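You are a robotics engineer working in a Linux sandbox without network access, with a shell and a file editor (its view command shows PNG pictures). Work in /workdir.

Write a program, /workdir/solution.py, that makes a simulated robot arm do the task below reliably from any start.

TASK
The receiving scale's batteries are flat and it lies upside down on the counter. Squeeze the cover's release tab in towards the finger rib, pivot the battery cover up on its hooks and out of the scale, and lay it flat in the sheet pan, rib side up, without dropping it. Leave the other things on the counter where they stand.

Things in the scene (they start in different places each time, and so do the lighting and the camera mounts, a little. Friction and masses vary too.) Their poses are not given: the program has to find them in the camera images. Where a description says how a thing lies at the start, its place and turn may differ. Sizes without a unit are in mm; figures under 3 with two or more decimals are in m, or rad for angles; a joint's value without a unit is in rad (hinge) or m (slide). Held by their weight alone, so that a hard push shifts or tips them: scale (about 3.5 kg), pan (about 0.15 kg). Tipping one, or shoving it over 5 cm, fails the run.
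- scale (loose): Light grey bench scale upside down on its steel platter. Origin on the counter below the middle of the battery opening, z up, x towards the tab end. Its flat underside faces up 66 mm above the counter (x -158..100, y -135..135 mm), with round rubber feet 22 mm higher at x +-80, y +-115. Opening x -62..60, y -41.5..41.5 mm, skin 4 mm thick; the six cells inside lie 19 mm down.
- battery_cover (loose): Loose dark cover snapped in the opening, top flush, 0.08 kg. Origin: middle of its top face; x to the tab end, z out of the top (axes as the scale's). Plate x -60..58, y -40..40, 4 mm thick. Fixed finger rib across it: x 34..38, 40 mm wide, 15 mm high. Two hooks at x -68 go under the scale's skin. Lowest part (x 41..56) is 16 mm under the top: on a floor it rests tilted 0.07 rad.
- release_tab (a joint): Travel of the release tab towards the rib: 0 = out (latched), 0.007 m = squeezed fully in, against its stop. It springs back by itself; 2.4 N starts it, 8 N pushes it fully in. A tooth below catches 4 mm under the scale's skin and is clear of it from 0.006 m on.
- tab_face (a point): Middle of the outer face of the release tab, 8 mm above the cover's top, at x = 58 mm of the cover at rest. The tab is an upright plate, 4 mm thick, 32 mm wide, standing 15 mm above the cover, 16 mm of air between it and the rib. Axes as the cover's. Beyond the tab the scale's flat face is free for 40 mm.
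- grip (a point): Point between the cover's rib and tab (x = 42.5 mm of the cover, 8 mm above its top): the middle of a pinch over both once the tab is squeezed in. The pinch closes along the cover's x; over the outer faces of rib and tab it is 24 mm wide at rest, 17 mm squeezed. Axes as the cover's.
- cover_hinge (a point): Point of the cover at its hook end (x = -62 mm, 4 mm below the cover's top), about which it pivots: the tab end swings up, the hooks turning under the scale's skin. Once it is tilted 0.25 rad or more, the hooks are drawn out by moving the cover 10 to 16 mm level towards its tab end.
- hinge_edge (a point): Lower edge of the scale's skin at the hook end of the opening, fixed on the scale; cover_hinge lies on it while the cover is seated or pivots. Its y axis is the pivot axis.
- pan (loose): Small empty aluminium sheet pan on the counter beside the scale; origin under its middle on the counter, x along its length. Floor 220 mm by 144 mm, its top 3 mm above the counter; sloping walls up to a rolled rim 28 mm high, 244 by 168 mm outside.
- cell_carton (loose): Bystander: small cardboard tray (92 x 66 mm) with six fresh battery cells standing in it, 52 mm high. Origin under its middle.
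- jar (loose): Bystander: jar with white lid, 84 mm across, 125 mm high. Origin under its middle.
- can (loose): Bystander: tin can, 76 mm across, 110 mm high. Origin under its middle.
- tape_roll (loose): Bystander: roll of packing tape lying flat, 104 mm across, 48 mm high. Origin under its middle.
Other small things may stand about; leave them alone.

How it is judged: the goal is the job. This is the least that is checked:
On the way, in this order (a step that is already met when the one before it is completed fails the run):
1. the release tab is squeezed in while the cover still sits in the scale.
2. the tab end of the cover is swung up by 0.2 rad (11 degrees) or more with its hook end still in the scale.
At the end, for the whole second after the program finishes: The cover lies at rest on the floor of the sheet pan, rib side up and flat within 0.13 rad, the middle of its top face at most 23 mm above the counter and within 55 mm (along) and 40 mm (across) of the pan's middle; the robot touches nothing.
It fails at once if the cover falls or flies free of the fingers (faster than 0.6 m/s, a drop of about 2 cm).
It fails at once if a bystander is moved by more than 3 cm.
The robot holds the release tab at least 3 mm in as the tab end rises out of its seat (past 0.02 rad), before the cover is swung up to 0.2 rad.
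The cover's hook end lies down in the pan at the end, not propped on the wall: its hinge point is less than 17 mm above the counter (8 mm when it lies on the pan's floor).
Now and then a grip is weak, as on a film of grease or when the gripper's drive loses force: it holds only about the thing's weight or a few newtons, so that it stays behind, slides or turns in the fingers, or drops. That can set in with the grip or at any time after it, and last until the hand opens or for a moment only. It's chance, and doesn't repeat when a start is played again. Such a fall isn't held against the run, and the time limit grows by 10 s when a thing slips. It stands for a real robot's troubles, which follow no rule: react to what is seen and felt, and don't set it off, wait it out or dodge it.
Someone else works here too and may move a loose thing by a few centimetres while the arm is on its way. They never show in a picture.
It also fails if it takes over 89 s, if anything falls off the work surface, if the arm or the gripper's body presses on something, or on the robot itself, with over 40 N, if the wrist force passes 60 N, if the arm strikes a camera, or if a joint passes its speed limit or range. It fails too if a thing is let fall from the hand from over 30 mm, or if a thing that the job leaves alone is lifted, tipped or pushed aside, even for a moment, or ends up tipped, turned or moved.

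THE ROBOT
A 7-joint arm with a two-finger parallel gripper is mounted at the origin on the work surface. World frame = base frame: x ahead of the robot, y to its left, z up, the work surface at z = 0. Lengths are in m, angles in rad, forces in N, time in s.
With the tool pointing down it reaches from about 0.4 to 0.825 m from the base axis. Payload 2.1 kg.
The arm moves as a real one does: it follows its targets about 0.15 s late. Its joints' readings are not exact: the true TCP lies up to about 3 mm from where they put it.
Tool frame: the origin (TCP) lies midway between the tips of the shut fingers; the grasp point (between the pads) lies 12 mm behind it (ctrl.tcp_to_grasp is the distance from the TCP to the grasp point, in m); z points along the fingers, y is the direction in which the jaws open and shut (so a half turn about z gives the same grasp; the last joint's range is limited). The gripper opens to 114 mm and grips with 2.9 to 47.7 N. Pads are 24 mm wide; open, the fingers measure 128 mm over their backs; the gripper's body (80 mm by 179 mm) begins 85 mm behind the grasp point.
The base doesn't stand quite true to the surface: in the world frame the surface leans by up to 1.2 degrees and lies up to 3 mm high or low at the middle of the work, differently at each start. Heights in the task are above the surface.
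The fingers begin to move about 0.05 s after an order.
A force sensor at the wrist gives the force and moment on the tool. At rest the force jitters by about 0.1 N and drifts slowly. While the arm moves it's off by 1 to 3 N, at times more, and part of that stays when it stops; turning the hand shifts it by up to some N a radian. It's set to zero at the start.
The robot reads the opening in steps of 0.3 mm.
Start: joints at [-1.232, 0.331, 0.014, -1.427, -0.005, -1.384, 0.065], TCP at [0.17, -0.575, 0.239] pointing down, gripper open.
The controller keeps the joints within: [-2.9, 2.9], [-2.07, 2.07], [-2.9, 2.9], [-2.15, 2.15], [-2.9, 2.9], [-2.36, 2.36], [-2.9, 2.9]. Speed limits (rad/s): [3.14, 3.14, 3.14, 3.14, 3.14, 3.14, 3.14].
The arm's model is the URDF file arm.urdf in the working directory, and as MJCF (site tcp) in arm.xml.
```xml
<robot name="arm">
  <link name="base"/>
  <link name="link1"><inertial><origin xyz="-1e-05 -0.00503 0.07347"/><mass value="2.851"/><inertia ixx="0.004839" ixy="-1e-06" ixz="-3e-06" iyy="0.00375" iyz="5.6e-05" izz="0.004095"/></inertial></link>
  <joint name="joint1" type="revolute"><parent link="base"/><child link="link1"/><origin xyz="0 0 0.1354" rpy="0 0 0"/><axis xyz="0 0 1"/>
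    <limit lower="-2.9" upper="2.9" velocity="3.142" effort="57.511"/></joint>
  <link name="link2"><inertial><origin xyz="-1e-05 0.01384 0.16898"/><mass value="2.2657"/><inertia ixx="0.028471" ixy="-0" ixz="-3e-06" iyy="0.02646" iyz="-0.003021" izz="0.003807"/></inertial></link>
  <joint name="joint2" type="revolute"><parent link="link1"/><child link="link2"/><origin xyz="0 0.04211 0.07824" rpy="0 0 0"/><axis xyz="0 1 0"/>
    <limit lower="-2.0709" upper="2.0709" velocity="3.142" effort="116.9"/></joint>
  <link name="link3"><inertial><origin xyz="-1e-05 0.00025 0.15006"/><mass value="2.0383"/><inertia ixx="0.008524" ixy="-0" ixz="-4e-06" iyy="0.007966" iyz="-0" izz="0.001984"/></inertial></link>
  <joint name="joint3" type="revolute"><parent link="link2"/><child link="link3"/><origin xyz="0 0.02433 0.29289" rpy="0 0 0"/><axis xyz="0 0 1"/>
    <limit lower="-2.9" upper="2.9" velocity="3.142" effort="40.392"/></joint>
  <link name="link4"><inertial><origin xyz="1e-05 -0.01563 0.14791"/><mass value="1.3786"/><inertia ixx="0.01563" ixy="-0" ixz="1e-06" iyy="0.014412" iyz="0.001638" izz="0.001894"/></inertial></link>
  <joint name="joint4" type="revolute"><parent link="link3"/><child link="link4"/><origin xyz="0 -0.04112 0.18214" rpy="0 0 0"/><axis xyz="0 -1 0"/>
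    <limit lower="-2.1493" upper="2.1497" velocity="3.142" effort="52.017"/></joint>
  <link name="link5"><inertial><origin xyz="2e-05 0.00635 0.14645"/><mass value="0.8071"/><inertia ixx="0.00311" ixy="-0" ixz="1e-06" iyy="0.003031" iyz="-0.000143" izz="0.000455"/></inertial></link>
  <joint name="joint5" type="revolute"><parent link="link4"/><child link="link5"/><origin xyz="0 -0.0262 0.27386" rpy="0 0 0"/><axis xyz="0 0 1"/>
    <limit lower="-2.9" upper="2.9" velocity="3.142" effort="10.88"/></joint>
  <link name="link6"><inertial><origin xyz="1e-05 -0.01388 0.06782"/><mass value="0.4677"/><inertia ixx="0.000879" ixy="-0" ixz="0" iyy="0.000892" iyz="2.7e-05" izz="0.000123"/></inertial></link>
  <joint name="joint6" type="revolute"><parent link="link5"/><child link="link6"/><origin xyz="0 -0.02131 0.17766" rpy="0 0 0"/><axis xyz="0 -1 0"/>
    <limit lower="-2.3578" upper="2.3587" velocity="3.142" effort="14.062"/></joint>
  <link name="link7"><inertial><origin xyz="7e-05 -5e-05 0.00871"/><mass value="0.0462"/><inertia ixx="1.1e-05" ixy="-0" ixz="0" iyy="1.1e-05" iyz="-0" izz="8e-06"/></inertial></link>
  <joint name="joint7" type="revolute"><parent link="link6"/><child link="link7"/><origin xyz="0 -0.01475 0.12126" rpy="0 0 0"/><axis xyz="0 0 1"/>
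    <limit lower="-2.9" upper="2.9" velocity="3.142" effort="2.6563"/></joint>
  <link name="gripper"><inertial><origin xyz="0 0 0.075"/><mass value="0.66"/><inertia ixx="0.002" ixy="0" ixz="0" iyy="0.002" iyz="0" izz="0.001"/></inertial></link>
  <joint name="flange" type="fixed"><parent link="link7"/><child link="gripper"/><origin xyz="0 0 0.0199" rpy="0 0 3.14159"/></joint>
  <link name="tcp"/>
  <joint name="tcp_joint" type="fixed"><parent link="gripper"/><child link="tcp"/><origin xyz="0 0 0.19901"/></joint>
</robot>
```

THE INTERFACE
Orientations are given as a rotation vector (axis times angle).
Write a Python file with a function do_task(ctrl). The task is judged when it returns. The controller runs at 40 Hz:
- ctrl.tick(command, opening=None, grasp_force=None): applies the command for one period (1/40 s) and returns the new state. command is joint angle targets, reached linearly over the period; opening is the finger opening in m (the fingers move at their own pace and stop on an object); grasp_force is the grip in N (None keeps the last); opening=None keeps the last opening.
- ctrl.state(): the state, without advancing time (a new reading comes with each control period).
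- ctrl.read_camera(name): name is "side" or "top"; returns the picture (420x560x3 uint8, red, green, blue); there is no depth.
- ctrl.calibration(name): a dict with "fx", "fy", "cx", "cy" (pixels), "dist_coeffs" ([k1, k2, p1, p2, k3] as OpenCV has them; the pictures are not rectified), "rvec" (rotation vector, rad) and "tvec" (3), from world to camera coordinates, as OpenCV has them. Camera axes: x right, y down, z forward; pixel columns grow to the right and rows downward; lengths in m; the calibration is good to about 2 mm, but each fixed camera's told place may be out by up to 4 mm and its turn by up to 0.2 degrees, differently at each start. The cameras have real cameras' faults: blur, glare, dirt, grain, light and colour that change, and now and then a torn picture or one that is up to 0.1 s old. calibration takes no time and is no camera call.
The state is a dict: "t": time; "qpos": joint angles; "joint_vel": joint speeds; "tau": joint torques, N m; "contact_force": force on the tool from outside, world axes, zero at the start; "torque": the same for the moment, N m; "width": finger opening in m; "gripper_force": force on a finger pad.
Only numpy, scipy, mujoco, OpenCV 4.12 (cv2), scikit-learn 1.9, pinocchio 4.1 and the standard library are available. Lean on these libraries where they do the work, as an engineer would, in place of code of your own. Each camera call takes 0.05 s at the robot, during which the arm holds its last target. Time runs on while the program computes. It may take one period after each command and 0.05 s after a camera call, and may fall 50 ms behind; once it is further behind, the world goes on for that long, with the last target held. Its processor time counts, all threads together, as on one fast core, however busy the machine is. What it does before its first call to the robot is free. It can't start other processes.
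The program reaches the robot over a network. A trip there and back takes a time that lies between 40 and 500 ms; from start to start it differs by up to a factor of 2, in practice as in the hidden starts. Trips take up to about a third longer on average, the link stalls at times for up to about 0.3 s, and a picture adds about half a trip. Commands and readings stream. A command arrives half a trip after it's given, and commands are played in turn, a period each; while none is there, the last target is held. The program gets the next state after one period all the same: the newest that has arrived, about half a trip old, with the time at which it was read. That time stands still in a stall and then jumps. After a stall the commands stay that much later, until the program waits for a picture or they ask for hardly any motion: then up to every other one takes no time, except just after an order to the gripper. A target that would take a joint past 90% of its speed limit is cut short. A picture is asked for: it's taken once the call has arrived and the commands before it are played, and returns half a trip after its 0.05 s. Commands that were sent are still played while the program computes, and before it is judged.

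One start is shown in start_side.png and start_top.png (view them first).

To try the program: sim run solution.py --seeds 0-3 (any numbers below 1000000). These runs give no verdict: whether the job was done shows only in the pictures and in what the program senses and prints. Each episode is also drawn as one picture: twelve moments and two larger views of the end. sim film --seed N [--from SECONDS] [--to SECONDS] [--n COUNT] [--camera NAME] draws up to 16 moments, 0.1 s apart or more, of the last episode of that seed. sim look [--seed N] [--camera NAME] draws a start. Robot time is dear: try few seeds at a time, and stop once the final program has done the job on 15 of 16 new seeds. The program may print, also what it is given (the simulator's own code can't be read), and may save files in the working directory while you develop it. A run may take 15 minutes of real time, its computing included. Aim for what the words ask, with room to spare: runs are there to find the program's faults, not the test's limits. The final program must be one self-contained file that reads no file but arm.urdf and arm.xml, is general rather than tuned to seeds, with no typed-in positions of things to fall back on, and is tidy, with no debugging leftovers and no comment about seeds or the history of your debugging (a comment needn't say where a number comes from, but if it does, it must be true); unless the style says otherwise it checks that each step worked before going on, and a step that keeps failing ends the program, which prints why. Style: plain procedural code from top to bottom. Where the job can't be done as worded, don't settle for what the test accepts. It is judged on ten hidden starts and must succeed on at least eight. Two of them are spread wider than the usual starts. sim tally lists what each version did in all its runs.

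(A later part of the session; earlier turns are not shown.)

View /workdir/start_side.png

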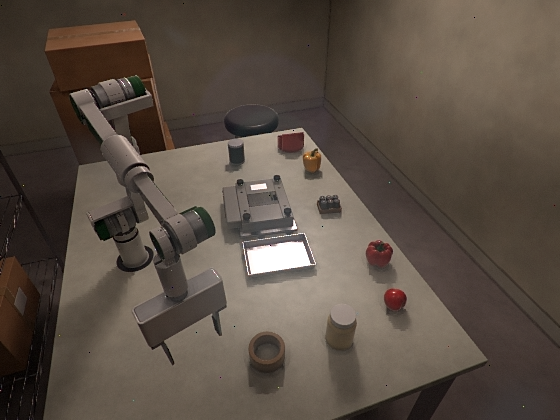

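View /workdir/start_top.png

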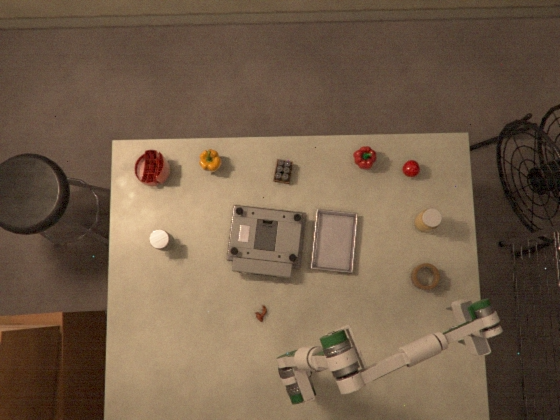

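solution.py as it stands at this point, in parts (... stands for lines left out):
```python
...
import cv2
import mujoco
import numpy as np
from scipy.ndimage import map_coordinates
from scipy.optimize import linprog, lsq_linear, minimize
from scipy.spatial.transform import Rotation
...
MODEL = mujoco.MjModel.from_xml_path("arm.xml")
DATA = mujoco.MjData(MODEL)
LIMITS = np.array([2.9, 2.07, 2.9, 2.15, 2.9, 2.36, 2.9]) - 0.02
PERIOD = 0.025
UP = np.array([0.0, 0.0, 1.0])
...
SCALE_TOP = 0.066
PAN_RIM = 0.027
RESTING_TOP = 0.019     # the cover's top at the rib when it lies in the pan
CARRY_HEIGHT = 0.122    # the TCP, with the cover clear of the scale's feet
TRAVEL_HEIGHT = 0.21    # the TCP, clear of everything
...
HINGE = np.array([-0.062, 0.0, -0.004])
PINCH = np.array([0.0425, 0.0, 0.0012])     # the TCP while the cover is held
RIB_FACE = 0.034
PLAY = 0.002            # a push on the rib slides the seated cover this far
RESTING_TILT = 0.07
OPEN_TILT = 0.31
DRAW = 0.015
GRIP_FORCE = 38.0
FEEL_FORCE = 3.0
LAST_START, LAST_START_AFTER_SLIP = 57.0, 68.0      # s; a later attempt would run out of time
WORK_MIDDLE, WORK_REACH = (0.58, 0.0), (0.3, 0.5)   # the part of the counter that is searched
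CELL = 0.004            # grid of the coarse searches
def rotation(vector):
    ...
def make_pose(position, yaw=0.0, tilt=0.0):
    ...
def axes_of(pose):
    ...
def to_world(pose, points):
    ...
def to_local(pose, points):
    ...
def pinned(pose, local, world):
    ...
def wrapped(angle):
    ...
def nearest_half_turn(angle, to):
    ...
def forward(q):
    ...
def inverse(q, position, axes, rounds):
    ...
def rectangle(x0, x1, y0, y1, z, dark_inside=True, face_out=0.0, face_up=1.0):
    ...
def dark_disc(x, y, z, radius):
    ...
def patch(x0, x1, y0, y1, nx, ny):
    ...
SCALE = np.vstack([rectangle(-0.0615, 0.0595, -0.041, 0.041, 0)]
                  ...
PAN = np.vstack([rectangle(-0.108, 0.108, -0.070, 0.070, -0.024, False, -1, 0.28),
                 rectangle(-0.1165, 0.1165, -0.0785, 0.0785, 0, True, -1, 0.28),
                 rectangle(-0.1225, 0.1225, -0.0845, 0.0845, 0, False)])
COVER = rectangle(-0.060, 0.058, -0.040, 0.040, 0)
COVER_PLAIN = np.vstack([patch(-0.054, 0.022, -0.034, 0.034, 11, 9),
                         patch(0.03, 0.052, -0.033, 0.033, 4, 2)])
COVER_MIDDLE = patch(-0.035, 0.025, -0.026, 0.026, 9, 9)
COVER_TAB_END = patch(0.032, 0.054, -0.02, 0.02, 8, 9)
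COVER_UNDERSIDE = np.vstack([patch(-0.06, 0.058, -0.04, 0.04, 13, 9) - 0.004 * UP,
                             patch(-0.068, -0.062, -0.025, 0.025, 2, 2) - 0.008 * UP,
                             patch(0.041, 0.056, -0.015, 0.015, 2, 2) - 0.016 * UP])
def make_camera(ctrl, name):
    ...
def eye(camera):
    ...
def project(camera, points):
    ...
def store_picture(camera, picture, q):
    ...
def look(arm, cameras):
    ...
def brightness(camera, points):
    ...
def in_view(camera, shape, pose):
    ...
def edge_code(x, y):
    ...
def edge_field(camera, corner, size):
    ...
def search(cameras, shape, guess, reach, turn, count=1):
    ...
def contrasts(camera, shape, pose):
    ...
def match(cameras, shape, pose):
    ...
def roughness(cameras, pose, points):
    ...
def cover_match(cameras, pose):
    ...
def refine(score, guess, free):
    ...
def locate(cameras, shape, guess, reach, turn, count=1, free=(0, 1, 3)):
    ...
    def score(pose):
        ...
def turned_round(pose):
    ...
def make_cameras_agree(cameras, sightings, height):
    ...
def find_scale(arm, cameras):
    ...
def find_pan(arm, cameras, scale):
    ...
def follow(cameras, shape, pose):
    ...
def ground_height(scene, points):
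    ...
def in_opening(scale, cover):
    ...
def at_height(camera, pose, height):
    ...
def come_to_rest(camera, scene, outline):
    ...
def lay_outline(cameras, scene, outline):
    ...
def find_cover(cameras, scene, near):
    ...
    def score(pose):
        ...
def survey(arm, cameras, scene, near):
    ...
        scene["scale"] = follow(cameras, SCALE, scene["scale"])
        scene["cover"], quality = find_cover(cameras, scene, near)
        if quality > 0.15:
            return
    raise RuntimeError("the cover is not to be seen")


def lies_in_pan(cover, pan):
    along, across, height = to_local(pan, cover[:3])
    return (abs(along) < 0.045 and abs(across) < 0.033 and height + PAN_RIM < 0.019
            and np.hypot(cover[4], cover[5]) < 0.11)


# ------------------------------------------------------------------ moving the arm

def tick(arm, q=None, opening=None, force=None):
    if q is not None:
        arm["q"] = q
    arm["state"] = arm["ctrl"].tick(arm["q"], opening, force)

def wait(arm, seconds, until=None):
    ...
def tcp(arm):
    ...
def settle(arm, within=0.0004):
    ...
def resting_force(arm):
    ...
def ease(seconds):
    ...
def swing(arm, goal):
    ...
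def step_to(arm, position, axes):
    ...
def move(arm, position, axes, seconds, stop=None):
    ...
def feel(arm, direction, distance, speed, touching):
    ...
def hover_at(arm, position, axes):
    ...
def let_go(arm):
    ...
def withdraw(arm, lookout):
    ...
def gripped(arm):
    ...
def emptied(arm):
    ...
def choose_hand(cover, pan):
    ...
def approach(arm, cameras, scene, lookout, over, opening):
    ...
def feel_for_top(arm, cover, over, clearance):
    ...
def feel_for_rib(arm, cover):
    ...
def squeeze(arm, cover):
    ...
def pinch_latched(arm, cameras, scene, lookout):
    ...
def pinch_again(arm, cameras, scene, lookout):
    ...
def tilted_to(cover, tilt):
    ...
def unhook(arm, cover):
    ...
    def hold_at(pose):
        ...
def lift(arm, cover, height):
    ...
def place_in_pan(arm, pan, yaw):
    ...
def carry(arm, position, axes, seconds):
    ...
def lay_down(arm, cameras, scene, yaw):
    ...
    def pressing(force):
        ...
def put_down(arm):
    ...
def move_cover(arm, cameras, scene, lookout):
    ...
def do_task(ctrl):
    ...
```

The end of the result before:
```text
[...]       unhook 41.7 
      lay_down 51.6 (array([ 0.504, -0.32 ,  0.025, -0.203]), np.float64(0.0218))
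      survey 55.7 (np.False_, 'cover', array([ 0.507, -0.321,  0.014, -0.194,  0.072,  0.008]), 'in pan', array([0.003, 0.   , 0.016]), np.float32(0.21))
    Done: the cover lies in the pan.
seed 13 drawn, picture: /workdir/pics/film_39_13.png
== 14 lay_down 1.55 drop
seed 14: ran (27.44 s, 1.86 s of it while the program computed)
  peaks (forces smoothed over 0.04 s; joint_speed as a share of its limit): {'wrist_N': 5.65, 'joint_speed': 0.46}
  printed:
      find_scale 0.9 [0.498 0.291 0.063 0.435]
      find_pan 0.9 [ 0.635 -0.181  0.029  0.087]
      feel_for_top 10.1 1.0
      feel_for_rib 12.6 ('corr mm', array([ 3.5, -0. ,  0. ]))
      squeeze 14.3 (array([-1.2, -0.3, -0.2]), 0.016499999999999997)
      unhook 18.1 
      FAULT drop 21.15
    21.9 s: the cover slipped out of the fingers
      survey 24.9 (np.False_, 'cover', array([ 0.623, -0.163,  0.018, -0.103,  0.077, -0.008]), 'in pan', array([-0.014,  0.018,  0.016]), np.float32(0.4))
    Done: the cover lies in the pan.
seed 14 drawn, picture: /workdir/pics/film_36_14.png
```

```bash
cd /workdir; python - <<'E'
s=open('solution.py').read()
def repf(start,end,b):
    global s
    i=s.index(start); j=s.index(end,i); s=s[:i]+b+s[j:]
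repf("def lies_in_pan(","# ------------------------------------------------------------------ moving",'''def lies_in_pan(cover, pan):
    """All of the cover is over the pan's floor, clear of its walls."""
    return np.all(abs(to_local(pan, to_world(cover, COVER_UNDERSIDE))[:, :2]) < [0.107, 0.069])


''')
open('solution.py','w').write(s)
E
cat > dev/reach.py <<'E'
exec(open('solution.py').read())
np.set_printoptions(suppress=True,precision=2,linewidth=200)
L=np.array([-1.57,0.331, 0.014, -1.427, -0.005, -1.384, 0.065])
for r in(.40,.42,.44,.46,.48,.72,.76):
  for az,yaw in((.3,.3),(.5,-.8),(-.3,-.3),(-.5,.8),(.4,.8)):
    cv=make_pose([r*np.cos(az),r*np.sin(az),.066],yaw); pan=make_pose([.5,-.25*np.sign(az),.027],0)
    H,w=choose_hand(cv,pan); a=to_world(cv,PINCH); q=inverse(np.r_[az,L[1:6],w],a+.14*UP,axes_of(cv)@H,30)
    for z in np.linspace(.14,0,30): q=inverse(q,a+z*UP,axes_of(cv)@H,2)
    m=0
    for s in ease(2.2):
        p=tilted_to(cv,s*OPEN_TILT); q2=inverse(q,to_world(p,PINCH),axes_of(p)@H,2); m=max(m,abs(q2-q).max()*40); q=q2
    P,R=forward(q); print(r,az,yaw,'err mm %.1f rad %.3f v %.1f'%(1e3*np.linalg.norm(P-to_world(p,PINCH)),Rotation.from_matrix(R.T@axes_of(p)@H).magnitude(),m),q)
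for r in(.34,.36,.38,.40,.42):
    arm=dict(hand=H,q=np.array([.3,.3,0,-1.7,0,-1.2,-1.3]))
    arm['hand'],w=choose_hand(make_pose([.5,-.2,0]),make_pose([.4,.1,0])); arm['q'][6]=w
    try: print(r,place_in_pan(arm,make_pose([r*np.cos(.3),r*np.sin(.3),.027],0),0)[0])
    except RuntimeError as e: print(r,e)
E
python dev/reach.py; python -c "
import pickle,numpy as np
"
```

```text
0.4 0.3 0.3 err mm 0.0 rad 0.000 v 1.4 [ 1.62  0.28 -1.25 -2.13  0.39 -0.64  1.41]
0.4 0.5 -0.8 err mm 0.0 rad 0.000 v 0.4 [ 1.15  0.11 -0.4  -2.13 -0.34 -0.93  0.18]
0.4 -0.3 -0.3 err mm 0.0 rad 0.000 v 1.4 [ 1.02  0.28 -1.25 -2.13  0.39 -0.64 -1.73]
0.4 -0.5 0.8 err mm 0.0 rad 0.000 v 0.3 [-0.32  0.09 -0.27 -2.09  0.41 -0.95 -0.05]
0.4 0.4 0.8 err mm 0.0 rad 0.000 v 1.0 [ 1.43  0.12 -0.99 -2.13  0.33 -0.67  1.01]
0.42 0.3 0.3 err mm 0.0 rad 0.000 v 1.1 [ 1.24  0.12 -0.83 -2.13  0.09 -0.62  1.63]
0.42 0.5 -0.8 err mm 0.0 rad 0.000 v 0.4 [ 1.02  0.13 -0.29 -2.1  -0.34 -0.93  0.17]
0.42 -0.3 -0.3 err mm 0.0 rad 0.000 v 1.1 [ 0.64  0.12 -0.83 -2.13  0.09 -0.62 -1.51]
0.42 -0.5 0.8 err mm 0.0 rad 0.000 v 0.3 [-0.33  0.13 -0.26 -2.05  0.42 -0.96 -0.06]
0.42 0.4 0.8 err mm 0.0 rad 0.000 v 0.7 [ 0.98  0.07 -0.55 -2.13  0.23 -0.67  1.05]
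0.44 0.3 0.3 err mm 0.0 rad 0.000 v 0.7 [ 0.85  0.08 -0.45 -2.13  0.01 -0.63  1.67]
0.44 0.5 -0.8 err mm 0.0 rad 0.000 v 0.3 [ 1.    0.17 -0.29 -2.06 -0.33 -0.93  0.15]
0.44 -0.3 -0.3 err mm 0.0 rad 0.000 v 0.7 [ 0.25  0.08 -0.45 -2.13  0.01 -0.63 -1.48]
0.44 -0.5 0.8 err mm 0.0 rad 0.000 v 0.3 [-0.35  0.16 -0.25 -2.    0.42 -0.97 -0.06]
0.44 0.4 0.8 err mm 0.0 rad 0.000 v 0.2 [ 0.71  0.07 -0.29 -2.12  0.21 -0.68  1.05]
0.46 0.3 0.3 err mm 0.0 rad 0.000 v 0.2 [ 0.55  0.08 -0.16 -2.13 -0.03 -0.63  1.68]
0.46 0.5 -0.8 err mm 0.0 rad 0.000 v 0.3 [ 0.99  0.21 -0.29 -2.01 -0.31 -0.93  0.12]
0.46 -0.3 -0.3 err mm 0.0 rad 0.000 v 0.2 [-0.05  0.08 -0.16 -2.13 -0.03 -0.63 -1.46]
0.46 -0.5 0.8 err mm 0.0 rad 0.000 v 0.3 [-0.36  0.2  -0.24 -1.96  0.43 -0.97 -0.06]
0.46 0.4 0.8 err mm 0.0 rad 0.000 v 0.2 [ 0.63  0.1  -0.22 -2.09  0.22 -0.68  1.04]
0.48 0.3 0.3 err mm 0.0 rad 0.000 v 0.2 [ 0.38  0.09  0.01 -2.11 -0.05 -0.63  1.69]
0.48 0.5 -0.8 err mm 0.0 rad 0.000 v 0.3 [ 0.97  0.25 -0.29 -1.96 -0.3  -0.93  0.1 ]
0.48 -0.3 -0.3 err mm 0.0 rad 0.000 v 0.2 [-0.22  0.09  0.01 -2.11 -0.05 -0.63 -1.45]
0.48 -0.5 0.8 err mm 0.0 rad 0.000 v 0.3 [-0.37  0.24 -0.23 -1.91  0.43 -0.98 -0.06]
0.48 0.4 0.8 err mm 0.0 rad 0.000 v 0.2 [ 0.42  0.1   0.01 -2.08  0.18 -0.68  1.07]
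0.72 0.3 0.3 err mm 0.0 rad 0.000 v 0.3 [ 0.14  0.51  0.3  -1.54 -0.24 -0.81  1.79]
0.72 0.5 -0.8 err mm 0.0 rad 0.000 v 0.2 [ 0.57  0.63  0.11 -1.36 -0.41 -1.15  0.06]
0.72 -0.3 -0.3 err mm 0.0 rad 0.000 v 0.3 [-0.46  0.51  0.3  -1.54 -0.24 -0.81 -1.35]
0.72 -0.5 0.8 err mm 0.0 rad 0.000 v 0.2 [-0.59  0.63  0.07 -1.3   0.28 -1.15  0.13]
0.72 0.4 0.8 err mm 0.0 rad 0.000 v 0.3 [ 0.2   0.52  0.31 -1.51 -0.06 -0.84  1.25]
0.76 0.3 0.3 err mm 0.0 rad 0.000 v 0.3 [ 0.15  0.59  0.31 -1.42 -0.25 -0.86  1.79]
0.76 0.5 -0.8 err mm 0.0 rad 0.000 v 0.2 [ 0.46  0.69  0.3  -1.25 -0.53 -1.24  0.1 ]
0.76 -0.3 -0.3 err mm 0.0 rad 0.000 v 0.3 [-0.45  0.59  0.31 -1.42 -0.25 -0.86 -1.35]
0.76 -0.5 0.8 err mm 0.0 rad 0.000 v 0.2 [-0.73  0.69  0.33 -1.21  0.1  -1.18  0.25]
0.76 0.4 0.8 err mm 0.0 rad 0.000 v 0.3 [ 0.21  0.6   0.31 -1.39 -0.09 -0.89  1.26]
0.34 [0.37 0.1  0.02]
0.36 [0.39 0.11 0.02]
0.38 [0.41 0.11 0.02]
0.4 [0.43 0.12 0.02]
0.42 [0.45 0.12 0.02]
```

```bash
cd /workdir; sed -n '255,800p' solution.py; awk 'length>110' solution.py | wc -l
```

```text
        if len(values):
            total += np.tanh(abs(values - np.median(values)) / 0.25).sum()
    return total / (len(cameras) * len(points))


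def cover_match(cameras, pose):
    """The cover is a dark rectangle that is plain inside, unlike the opening with its cells."""
    return match(cameras, COVER, pose) - 2 * roughness(cameras, pose, COVER_PLAIN)


def refine(score, guess, free):
    """The pose near the guess with the best score, varying the components listed in `free`."""
    basis = np.diag([1, 1, 1, 10.0, 10.0, 10.0])[free]
    start = np.zeros(len(free))
    options = {"initial_simplex": np.vstack([start, 0.004 * np.eye(len(free))]),
               "xatol": 3e-4, "fatol": 2e-3, "maxfev": 60 * len(free)}
    fit = minimize(lambda v: -score(guess + v @ basis), start, method="Nelder-Mead", options=options)
    return guess + fit.x @ basis


def locate(cameras, shape, guess, reach, turn, count=1, free=(0, 1, 3)):
    """Coarse search, then a fine fit of the best candidates."""
    def score(pose):
        return match(cameras, shape, pose)
    return max((refine(score, pose, list(free))
                for pose in search(cameras, shape, guess, reach, turn, count)), key=score)


def turned_round(pose):
    """The cover's pose with its two ends swapped."""
    return np.r_[to_world(pose, [-0.002, 0, 0]), pose[3] + np.pi, -pose[4:]]


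def make_cameras_agree(cameras, sightings, height):
    """Fuse the cameras' sightings of a point of known height and shift them to meet there."""
    rows, values = [UP[None]], [[height]]
    for camera, point in zip(cameras, sightings):
        ray = (point - eye(camera)) / np.linalg.norm(point - eye(camera))
        rows.append(np.eye(3) - np.outer(ray, ray))
        values.append(rows[-1] @ point)
    fused = np.linalg.lstsq(np.vstack(rows), np.concatenate(values), rcond=None)[0]
    for camera, point, off_ray in zip(cameras, sightings, rows[1:]):
        camera["t"] = camera["t"] + camera["R"] @ off_ray @ (point - fused)
    return fused


# ------------------------------------------------------------------ finding things

def find_scale(arm, cameras):
    top, side = cameras
    for _ in range(3):
        look(arm, cameras)
        above = locate([top], SCALE, make_pose([*WORK_MIDDLE, SCALE_TOP]), WORK_REACH, np.pi / 2)
        aslant = locate([side], SCALE, above, (0.03, 0.03), 0)
        if min(match([top], SCALE, above), match([side], SCALE, aslant)) > 0.45:
            middle = make_cameras_agree(cameras, [above[:3], aslant[:3]], SCALE_TOP)
            pose = max((make_pose(middle, wrapped(above[3] + turn)) for turn in (0, np.pi)),
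                       key=lambda p: roughness(cameras, p, COVER_TAB_END))
            return refine(lambda p: match(cameras, SCALE, p), pose, [0, 1, 3])
    raise RuntimeError("the scale is not to be seen")


def find_pan(arm, cameras, scale):
    guess = make_pose([*WORK_MIDDLE, scale[2] - SCALE_TOP + PAN_RIM])
    for _ in range(3):
        pan = locate(cameras, PAN, guess, WORK_REACH, np.pi / 2, 4, (0, 1, 2, 3))
        if (match(cameras, PAN, pan) > 0.12 and abs(pan[2] - guess[2]) < 0.018
                and np.linalg.norm(pan[:2] - scale[:2]) > 0.18):
            return pan
        look(arm, cameras)
    raise RuntimeError("the pan is not to be seen")


def follow(cameras, shape, pose):
    """Where the thing is now: the same pose, unless the pictures clearly show it elsewhere."""
    found = locate(cameras, shape, pose, (0.07, 0.07), 0.35, 2)
    return found if match(cameras, shape, found) > 1.15 * match(cameras, shape, pose) + 0.01 else pose


def ground_height(scene, points):
    """Height of whatever lies below each point: the counter, the pan or the scale."""
    scale, pan = scene["scale"], scene["pan"]
    between = pan[:2] - scale[:2]
    share = (points[:, :2] - scale[:2]) @ between / (between @ between)
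    counter = (1 - share) * (scale[2] - SCALE_TOP) + share * (pan[2] - PAN_RIM)
    x, y, _ = to_local(scale, points).T
    along, across, _ = abs(to_local(pan, points)).T
    return counter + np.select([np.hypot(abs(x) - 0.08, abs(y) - 0.115) < 0.014,
                                (abs(x) < 0.06) & (abs(y) < 0.04),
                                (x > -0.158) & (x < 0.1) & (abs(y) < 0.135),
                                (along < 0.114) & (across < 0.076),
                                (along < 0.124) & (across < 0.086)],
                               [SCALE_TOP + 0.022, SCALE_TOP - 0.019, SCALE_TOP, 0.003, PAN_RIM])


def in_opening(scale, cover):
    x, y, _ = to_local(scale, cover[:3])
    return -0.008 < x < 0.02 and abs(y) < 0.006 and np.cos(cover[3] - scale[3]) > np.cos(0.1)


def at_height(camera, pose, height):
    """The pose slid along the camera's line of sight to another height."""
    ray = pose[:3] - eye(camera)
    return np.r_[pose[:3] + ray * (height - pose[2]) / ray[2], pose[3:]]


def come_to_rest(camera, scene, outline):
    """How a cover with this outline in the camera lies: as low as the things under it allow."""
    scale = scene["scale"]
    cover = at_height(camera, outline, scale[2])
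    if in_opening(scale, cover):
        drawn = to_local(scale, cover[:3])[0]
        return np.r_[to_world(scale, [drawn if drawn > 0.005 else 0, 0, 0]), scale[3:]]
    for _ in range(2):
        ground = ground_height(scene, to_world(make_pose(cover[:3], cover[3]), COVER_UNDERSIDE))
        lever = np.column_stack([np.ones(len(ground)), COVER_UNDERSIDE[:, :2]])
        height, tilt, roll = linprog([1, 0.003, 0], -lever, COVER_UNDERSIDE[:, 2] - ground,
                                     bounds=[(None, None), (-0.6, 0.6), (-0.6, 0.6)]).x
        cover = np.r_[at_height(camera, outline, height)[:4], tilt, roll]
    return cover


def lay_outline(cameras, scene, outline):
    """The cover's whole pose from its outline in the top camera."""
    ways = []
    for way in (outline, turned_round(outline)):
        # Beside a rim or a foot a few millimetres decide how it lies; the side camera tells.
        nudged = [come_to_rest(cameras[0], scene, way + make_pose(shift))
                  for shift in np.vstack([np.zeros(3), patch(-0.003, 0.003, -0.003, 0.003, 2, 2)])]
        if in_opening(scene["scale"], nudged[0]):
            return nudged[0]
        scores = [cover_match(cameras, pose) for pose in nudged]
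        ways.append(nudged[np.argmax(scores) if max(scores) > scores[0] + 0.08 else 0])
    cover = max(ways, key=lambda p: roughness(cameras, p, COVER_TAB_END))
    return np.r_[cover[:3], wrapped(cover[3]), cover[4:]]


def find_cover(cameras, scene, near):
    """The cover, wherever it lies near a place, and how well it matches.

    Its outline comes from the top camera; from the side its shadow is too like its edge.
    """
    def score(pose):
        return cover_match(cameras[:1], pose)
    guess = make_pose([*near[:2], scene["scale"][2] - 0.025])
    outlines = search(cameras[:1], COVER, guess, (0.2, 0.28), np.pi / 2, 40)
    if roughness(cameras, scene["scale"], COVER_MIDDLE) > 0.27:
        # The cells show, so a dark rectangle there is the empty opening.
        outlines = [pose for pose in outlines if np.linalg.norm(
            at_height(cameras[0], pose, scene["scale"][2])[:3] - scene["scale"][:3]) > 0.016] or outlines
    found = []
    for pose in sorted(outlines, key=score, reverse=True)[:5]:
        outline = refine(score, pose, [0, 1, 3])
        cover = lay_outline(cameras, scene, outline)
        from_side = refine(lambda p: cover_match(cameras[1:], p), cover, [0, 1, 3])
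        found.append((cover, score(outline) + 0.5 * cover_match(cameras[1:], from_side)))
    return max(found, key=lambda candidate: candidate[1])


def survey(arm, cameras, scene, near):
    """Look from the lookout and bring the scene up to date."""
    for _ in range(4):
        look(arm, cameras)
        scene["pan"] = follow(cameras, PAN, scene["pan"])
        scene["scale"] = follow(cameras, SCALE, scene["scale"])
        scene["cover"], quality = find_cover(cameras, scene, near)
        if quality > 0.15:
            return
    raise RuntimeError("the cover is not to be seen")


def lies_in_pan(cover, pan):
    """All of the cover is over the pan's floor, clear of its walls."""
    return np.all(abs(to_local(pan, to_world(cover, COVER_UNDERSIDE))[:, :2]) < [0.107, 0.069])


# ------------------------------------------------------------------ moving the arm

def tick(arm, q=None, opening=None, force=None):
    if q is not None:
        arm["q"] = q
    arm["state"] = arm["ctrl"].tick(arm["q"], opening, force)


def wait(arm, seconds, until=None):
    """Hold still for the time, or until the condition is met; says whether it was met."""
    for _ in range(round(seconds / PERIOD)):
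        tick(arm)
        if until and until():
            return True
    return False


def tcp(arm):
    return forward(arm["state"]["qpos"])[0]


def settle(arm, within=0.0004):
    target = forward(arm["q"])[0]
    wait(arm, 1.3, lambda: np.linalg.norm(tcp(arm) - target) < within)


def resting_force(arm):
    readings = []
    for _ in range(6):
        tick(arm)
        readings.append(arm["state"]["contact_force"])
    return np.mean(readings, axis=0)


def ease(seconds):
    s = np.linspace(0, 1, round(seconds / PERIOD) + 1)[1:]
    return s * s * (3 - 2 * s)


def swing(arm, goal):
    """Move in joint space."""
    start = arm["q"]
    for s in ease(0.5 + 0.8 * abs(goal - start).max()):
        tick(arm, start + s * (goal - start))


def step_to(arm, position, axes):
    q = inverse(arm["q"], position, axes, 2)
    if np.linalg.norm(forward(q)[0] - position) > 0.004 or abs(q - arm["q"]).max() > 2.5 * PERIOD:
        raise RuntimeError("the arm cannot reach there")
    tick(arm, q)


def move(arm, position, axes, seconds, stop=None):
    """Move the TCP in a straight line, unless the stop condition is met on the way."""
    start, start_axes = forward(arm["q"])
    turn = Rotation.from_matrix(axes @ start_axes.T).as_rotvec()
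    for s in ease(seconds):
        step_to(arm, start + s * (position - start), rotation(s * turn) @ start_axes)
        if stop and stop():
            return


def feel(arm, direction, distance, speed, touching):
    """Creep along until something is touched; returns the TCP there, or None."""
    start, axes = forward(arm["q"])
    for gone in np.arange(0, distance, speed * PERIOD):
        step_to(arm, start + gone * direction, axes)
        if touching():
            return tcp(arm)
    return None


def hover_at(arm, position, axes):
    """Come to rest just off a touched surface. The joints stick under load, so first lift clear."""
    move(arm, position - 0.007 * axes[:, 2], axes, 0.3)
    wait(arm, 0.8, lambda: (position - tcp(arm)) @ axes[:, 2] > 0.002)
    move(arm, position, axes, 0.4)
    wait(arm, 0.25)
    settle(arm)


def let_go(arm):
    """Open the fingers gently, so that the tab's spring does not flick the cover."""
    for opening in np.linspace(arm["state"]["width"], max(arm["state"]["width"], 0.04), 20):
        tick(arm, opening=opening, force=GRIP_FORCE)
    wait(arm, 1.0, lambda: arm["state"]["width"] > 0.037)


def withdraw(arm, lookout):
    """Back out along the fingers, rise, and swing out of the cameras' view."""
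    position, axes = forward(arm["q"])
    if position[2] < TRAVEL_HEIGHT - 0.04:
        position = position - 0.03 * axes[:, 2]
        move(arm, position, axes, 0.5)
        swing(arm, inverse(arm["q"], np.r_[position[:2], TRAVEL_HEIGHT], axes, 10))
    swing(arm, lookout)
    settle(arm, 0.02)


# ------------------------------------------------------------------ the job

def gripped(arm):
    """The tab is squeezed fully in and the fingers press hard."""
    return 0.0145 < arm["state"]["width"] < 0.018 and arm["state"]["gripper_force"] > 0.4 * GRIP_FORCE


def emptied(arm):
    return arm["state"]["width"] < 0.012


def choose_hand(cover, pan):
    """Tool axes in the cover's frame that keep the last joint mid-range, and that joint's angle."""
    at_cover = np.arctan2(cover[1], cover[0]) - cover[3]
    at_pan = np.arctan2(pan[1], pan[0]) - nearest_half_turn(pan[3], cover[3])
    wrist = nearest_half_turn(np.pi / 2, -(at_cover + at_pan) / 2)
    side = np.sin(wrist)
    return np.array([[0, -side, 0], [-side, 0, 0], [0, 0, -1.0]]), at_cover + wrist


def approach(arm, cameras, scene, lookout, over, opening):
    """Bring the open fingers above the rib and tab, following the scale if it has been moved."""
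    cover = scene["cover"]
    arm["hand"], wrist = choose_hand(cover, scene["pan"])
    above = np.r_[to_world(cover, over + 0.04 * UP)[:2], TRAVEL_HEIGHT]
    goal = inverse(np.r_[np.arctan2(above[1], above[0]), lookout[1:6], wrist],
                   above, axes_of(cover) @ arm["hand"], 30)
    tick(arm, opening=opening, force=GRIP_FORCE)
    swing(arm, goal)
    for _ in range(4):
        move(arm, to_world(cover, over + 0.04 * UP), axes_of(cover) @ arm["hand"], 0.9)
        wait(arm, 0.1)
        look(arm, cameras)
        if not in_opening(scene["scale"], cover):
            return cover
        before, scene["scale"] = scene["scale"], follow(cameras, SCALE, scene["scale"])
        cover = np.r_[to_world(scene["scale"], to_local(before, cover[:3])), scene["scale"][3:]]
        if np.linalg.norm(scene["scale"][:2] - before[:2]) < 0.004:
            return cover
    raise RuntimeError("the scale does not stay in one place")


def feel_for_top(arm, cover, over, clearance):
    """Lower the open fingers until one touches the cover; returns how much higher it is than seen."""
    normal = axes_of(cover)[:, 2]
    move(arm, to_world(cover, over + clearance * UP), axes_of(cover) @ arm["hand"], 0.6)
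    settle(arm, 0.002)
    rest = resting_force(arm)
    top = feel(arm, -normal, clearance + 0.02, 0.007, lambda: arm["state"]["gripper_force"] > 0.4
               or (arm["state"]["contact_force"] - rest) @ normal > 4)
    if top is None:
        raise RuntimeError("the cover's top is not where it was seen")
    return to_local(cover, top)[2]


def feel_for_rib(arm, cover):
    """Close the fingers lightly on the rib; returns the cover's pose, corrected along its length."""
    tick(arm, opening=0.0, force=FEEL_FORCE)
    touched = wait(arm, 1.5, lambda: arm["state"]["gripper_force"] > 0.6 * FEEL_FORCE or emptied(arm))
    wait(arm, 0.1)
    width = arm["state"]["width"]
    if not touched or width < 0.018:
        raise RuntimeError("the rib is not where it was seen")
    rib = to_local(cover, tcp(arm))[0] - width / 2
    tick(arm, opening=width + 0.006)
    return np.r_[to_world(cover, [rib - RIB_FACE - PLAY, 0, 0]), cover[3:]]


def squeeze(arm, cover):
    """Pinch rib and tab; returns the cover's pose as the hand holds it."""
    for _ in range(3):
        tick(arm, opening=0.0, force=GRIP_FORCE)
        wait(arm, 1.3, lambda: gripped(arm))
        wait(arm, 0.25)
        if gripped(arm):
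            return pinned(cover, PINCH, tcp(arm))
        if emptied(arm):
            break
        let_go(arm)
    raise RuntimeError("the tab could not be squeezed in")


def pinch_latched(arm, cameras, scene, lookout):
    """The first grip: find the cover's top and rib by touch. Returns its pose in the hand."""
    # The fingers start nearer the rib than the tab, so that closing them meets the rib first.
    over = np.array([0.055, 0, 0])
    seen = approach(arm, cameras, scene, lookout, over, 0.07)
    cover = seen + make_pose(feel_for_top(arm, seen, over, 0.016) * UP)
    hover_at(arm, to_world(cover, over + PINCH[2] * UP), axes_of(cover) @ arm["hand"])
    cover = feel_for_rib(arm, cover)
    # What was felt is truer than what was seen: carry the difference over to the whole scene.
    error = cover[:3] - seen[:3]
    for camera in cameras:
        camera["t"] = camera["t"] - camera["R"] @ error
    scene.update(scale=cover, pan=scene["pan"] + make_pose(error), touched=True)
    move(arm, to_world(cover, PINCH), axes_of(cover) @ arm["hand"], 0.5)
    settle(arm, 0.0006)
    return squeeze(arm, cover)


def pinch_again(arm, cameras, scene, lookout):
    """A later grip, on a cover that may lie loose and would slide if its rib were pushed."""
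    # Outside the opening the fingers open less, to keep clear of what the cover lies against.
    in_scale = in_opening(scene["scale"], scene["cover"])
    ahead, opening = (0.049, 0.064) if in_scale else (0.046, 0.048)
    over, finger = np.array([ahead, 0, 0]), np.array([ahead - opening / 2, 0, 0])
    seen = cover = approach(arm, cameras, scene, lookout, over, opening)
    rise = feel_for_top(arm, seen, over, 0.024)
    if in_scale and rise > 0.0025:
        # The cover is ajar: its tab end lies on the scale's skin.
        cover = np.r_[seen[:4], min(rise / (finger - HINGE)[0], 0.12), 0]
    cover = pinned(cover, finger, to_world(seen, finger + rise * UP))
    hover_at(arm, to_world(cover, PINCH), axes_of(cover) @ arm["hand"])
    return squeeze(arm, cover)


def tilted_to(cover, tilt):
    return pinned(np.r_[cover[:4], tilt, cover[5]], HINGE, to_world(cover, HINGE))


def unhook(arm, cover):
    """Swing the tab end up about the hinge and draw the hooks out; returns the cover's pose."""
    def hold_at(pose):
        step_to(arm, to_world(pose, PINCH), axes_of(pose) @ arm["hand"])
        return arm["state"]["contact_force"] - rest

    rest = resting_force(arm)
    path = [tilted_to(cover, cover[4] + s * (OPEN_TILT - cover[4])) for s in ease(2.2)]
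    path += [path[-1]] * 10
    path += [path[-1] + s * make_pose(DRAW * rotation([0, 0, cover[3]])[:, 0]) for s in ease(0.9)]
    path += [path[-1]] * 10
    for pose in path:
        strained = np.linalg.norm(hold_at(pose)) > 12
        if strained or not gripped(arm):
            # Swing the tab end gently back down, so that the cover can be let go.
            for tilt in np.arange(pose[4], cover[4], -0.1 * PERIOD):
                if emptied(arm) or hold_at(tilted_to(pose, tilt))[2] > 3:
                    break
            raise RuntimeError("the cover jammed" if strained else "the grip gave way at the scale")
    return path[-1]


def lift(arm, cover, height):
    """Raise the cover straight out, then to the carrying height at the tilt it will rest at."""
    start = to_world(cover, PINCH)
    upright = axes_of(make_pose(start, cover[3], RESTING_TILT)) @ arm["hand"]
    move(arm, start + 0.02 * UP, axes_of(cover) @ arm["hand"], 0.6, lambda: not gripped(arm))
    move(arm, np.r_[start[:2], max(height, start[2] + 0.02)], upright, 0.9, lambda: not gripped(arm))
    if not gripped(arm):
        raise RuntimeError("the grip gave way in the lift")


def place_in_pan(arm, pan, yaw):
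    """TCP position and tool axes that lay the cover mid-pan, or as near as the arm reaches."""
    level = make_pose(pan[:3], nearest_half_turn(pan[3], yaw))
    axes = axes_of(make_pose(pan[:3], level[3], RESTING_TILT)) @ arm["hand"]
    for shift in (0, 0.012, -0.012, 0.024, -0.024, 0.034, -0.034):
        position = to_world(level, PINCH + [0.005 + shift, 0, RESTING_TOP - PAN_RIM])
        lowest = position - 0.008 * UP
        if np.linalg.norm(forward(inverse(arm["q"], lowest, axes, 12))[0] - lowest) < 0.001:
            return position, axes
    raise RuntimeError("the pan is out of reach")


def carry(arm, position, axes, seconds):
    move(arm, position, axes, seconds, lambda: emptied(arm))
    if emptied(arm):
        raise RuntimeError("the cover slipped out of the fingers")


def lay_down(arm, cameras, scene, yaw):
    """Carry the cover over the pan, look whether the pan is still there, and set it on its floor."""
    position, axes = place_in_pan(arm, scene["pan"], yaw)
    start, start_axes = forward(arm["q"])
    turn = Rotation.from_matrix(axes @ start_axes.T).magnitude()
    carry(arm, np.r_[position[:2], start[2]], axes, 0.8 + max(2.5 * np.linalg.norm((position - start)[:2]), turn))
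    for _ in range(3):
        carry(arm, position + 0.038 * UP, axes, 0.8)
        wait(arm, 0.1)
        look(arm, cameras)
        before, scene["pan"] = scene["pan"], follow(cameras, PAN, scene["pan"])
        position, axes = place_in_pan(arm, scene["pan"], yaw)
        if np.linalg.norm(scene["pan"][:2] - before[:2]) < 0.006:
            break
    carry(arm, position + 0.011 * UP, axes, 0.7)
    settle(arm, 0.002)
    rest = resting_force(arm)

    def pressing(force):
        return lambda: emptied(arm) or (arm["state"]["contact_force"] - rest)[2] > force

    floor = feel(arm, -UP, 0.028, 0.007, pressing(2.5))
    if floor is not None and floor[2] > position[2] + 0.006:
        # Too early: the cover has turned in the fingers. Press on a little to level it.
        feel(arm, -UP, floor[2] - position[2], 0.005, pressing(8))
        floor = tcp(arm)
    if emptied(arm):
        raise RuntimeError("the cover slipped out of the fingers")
    if floor is None:
        raise RuntimeError("the pan's floor was not felt")
    hover_at(arm, floor + 0.001 * UP, axes)


def put_down(arm):
    """If the cover is still between the fingers, lower it onto whatever is below."""
    if arm["state"]["gripper_force"] > 0.5 and 0.012 < arm["state"]["width"] < 0.032:
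        settle(arm, 0.002)
        rest = resting_force(arm)
        feel(arm, -UP, CARRY_HEIGHT, 0.012,
             lambda: emptied(arm) or (arm["state"]["contact_force"] - rest)[2] > 2.5)
        position, axes = forward(arm["state"]["qpos"])
        hover_at(arm, position + 0.001 * UP, axes)


def move_cover(arm, cameras, scene, lookout):
    pinch = pinch_again if scene["touched"] else pinch_latched
    cover = pinch(arm, cameras, scene, lookout)
    if np.linalg.norm(to_local(scene["scale"], to_world(cover, HINGE)) - HINGE) < 0.018:
        cover = unhook(arm, cover)
    lift(arm, cover, scene["scale"][2] - SCALE_TOP + CARRY_HEIGHT)
    lay_down(arm, cameras, scene, cover[3])


def do_task(ctrl):
    state = ctrl.state()
    arm = {"ctrl": ctrl, "state": state, "q": np.array(state["qpos"])}
    cameras = [make_camera(ctrl, "top"), make_camera(ctrl, "side")]
    lookout = np.r_[-np.pi / 2, arm["q"][1:]]
    try:
        withdraw(arm, lookout)
        scale = find_scale(arm, cameras)
        scene = {"scale": scale, "cover": scale, "pan": find_pan(arm, cameras, scale), "touched": False}
        last_start = LAST_START
        while arm["state"]["t"] < last_start:
            try:
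                move_cover(arm, cameras, scene, lookout)
            except RuntimeError as trouble:
                print(f"{arm['state']['t']:.1f} s: {trouble}")
                last_start = LAST_START_AFTER_SLIP
                put_down(arm)
            last_held = tcp(arm)
            if not emptied(arm):
                let_go(arm)
            withdraw(arm, lookout)
            survey(arm, cameras, scene, last_held)
            if lies_in_pan(scene["cover"], scene["pan"]):
                print("Done: the cover lies in the pan.")
                return
        print("Stopped: the cover is not in the pan, and there is no time for another attempt.")
    except RuntimeError as trouble:
        print(f"Stopped: {trouble}.")
1
```

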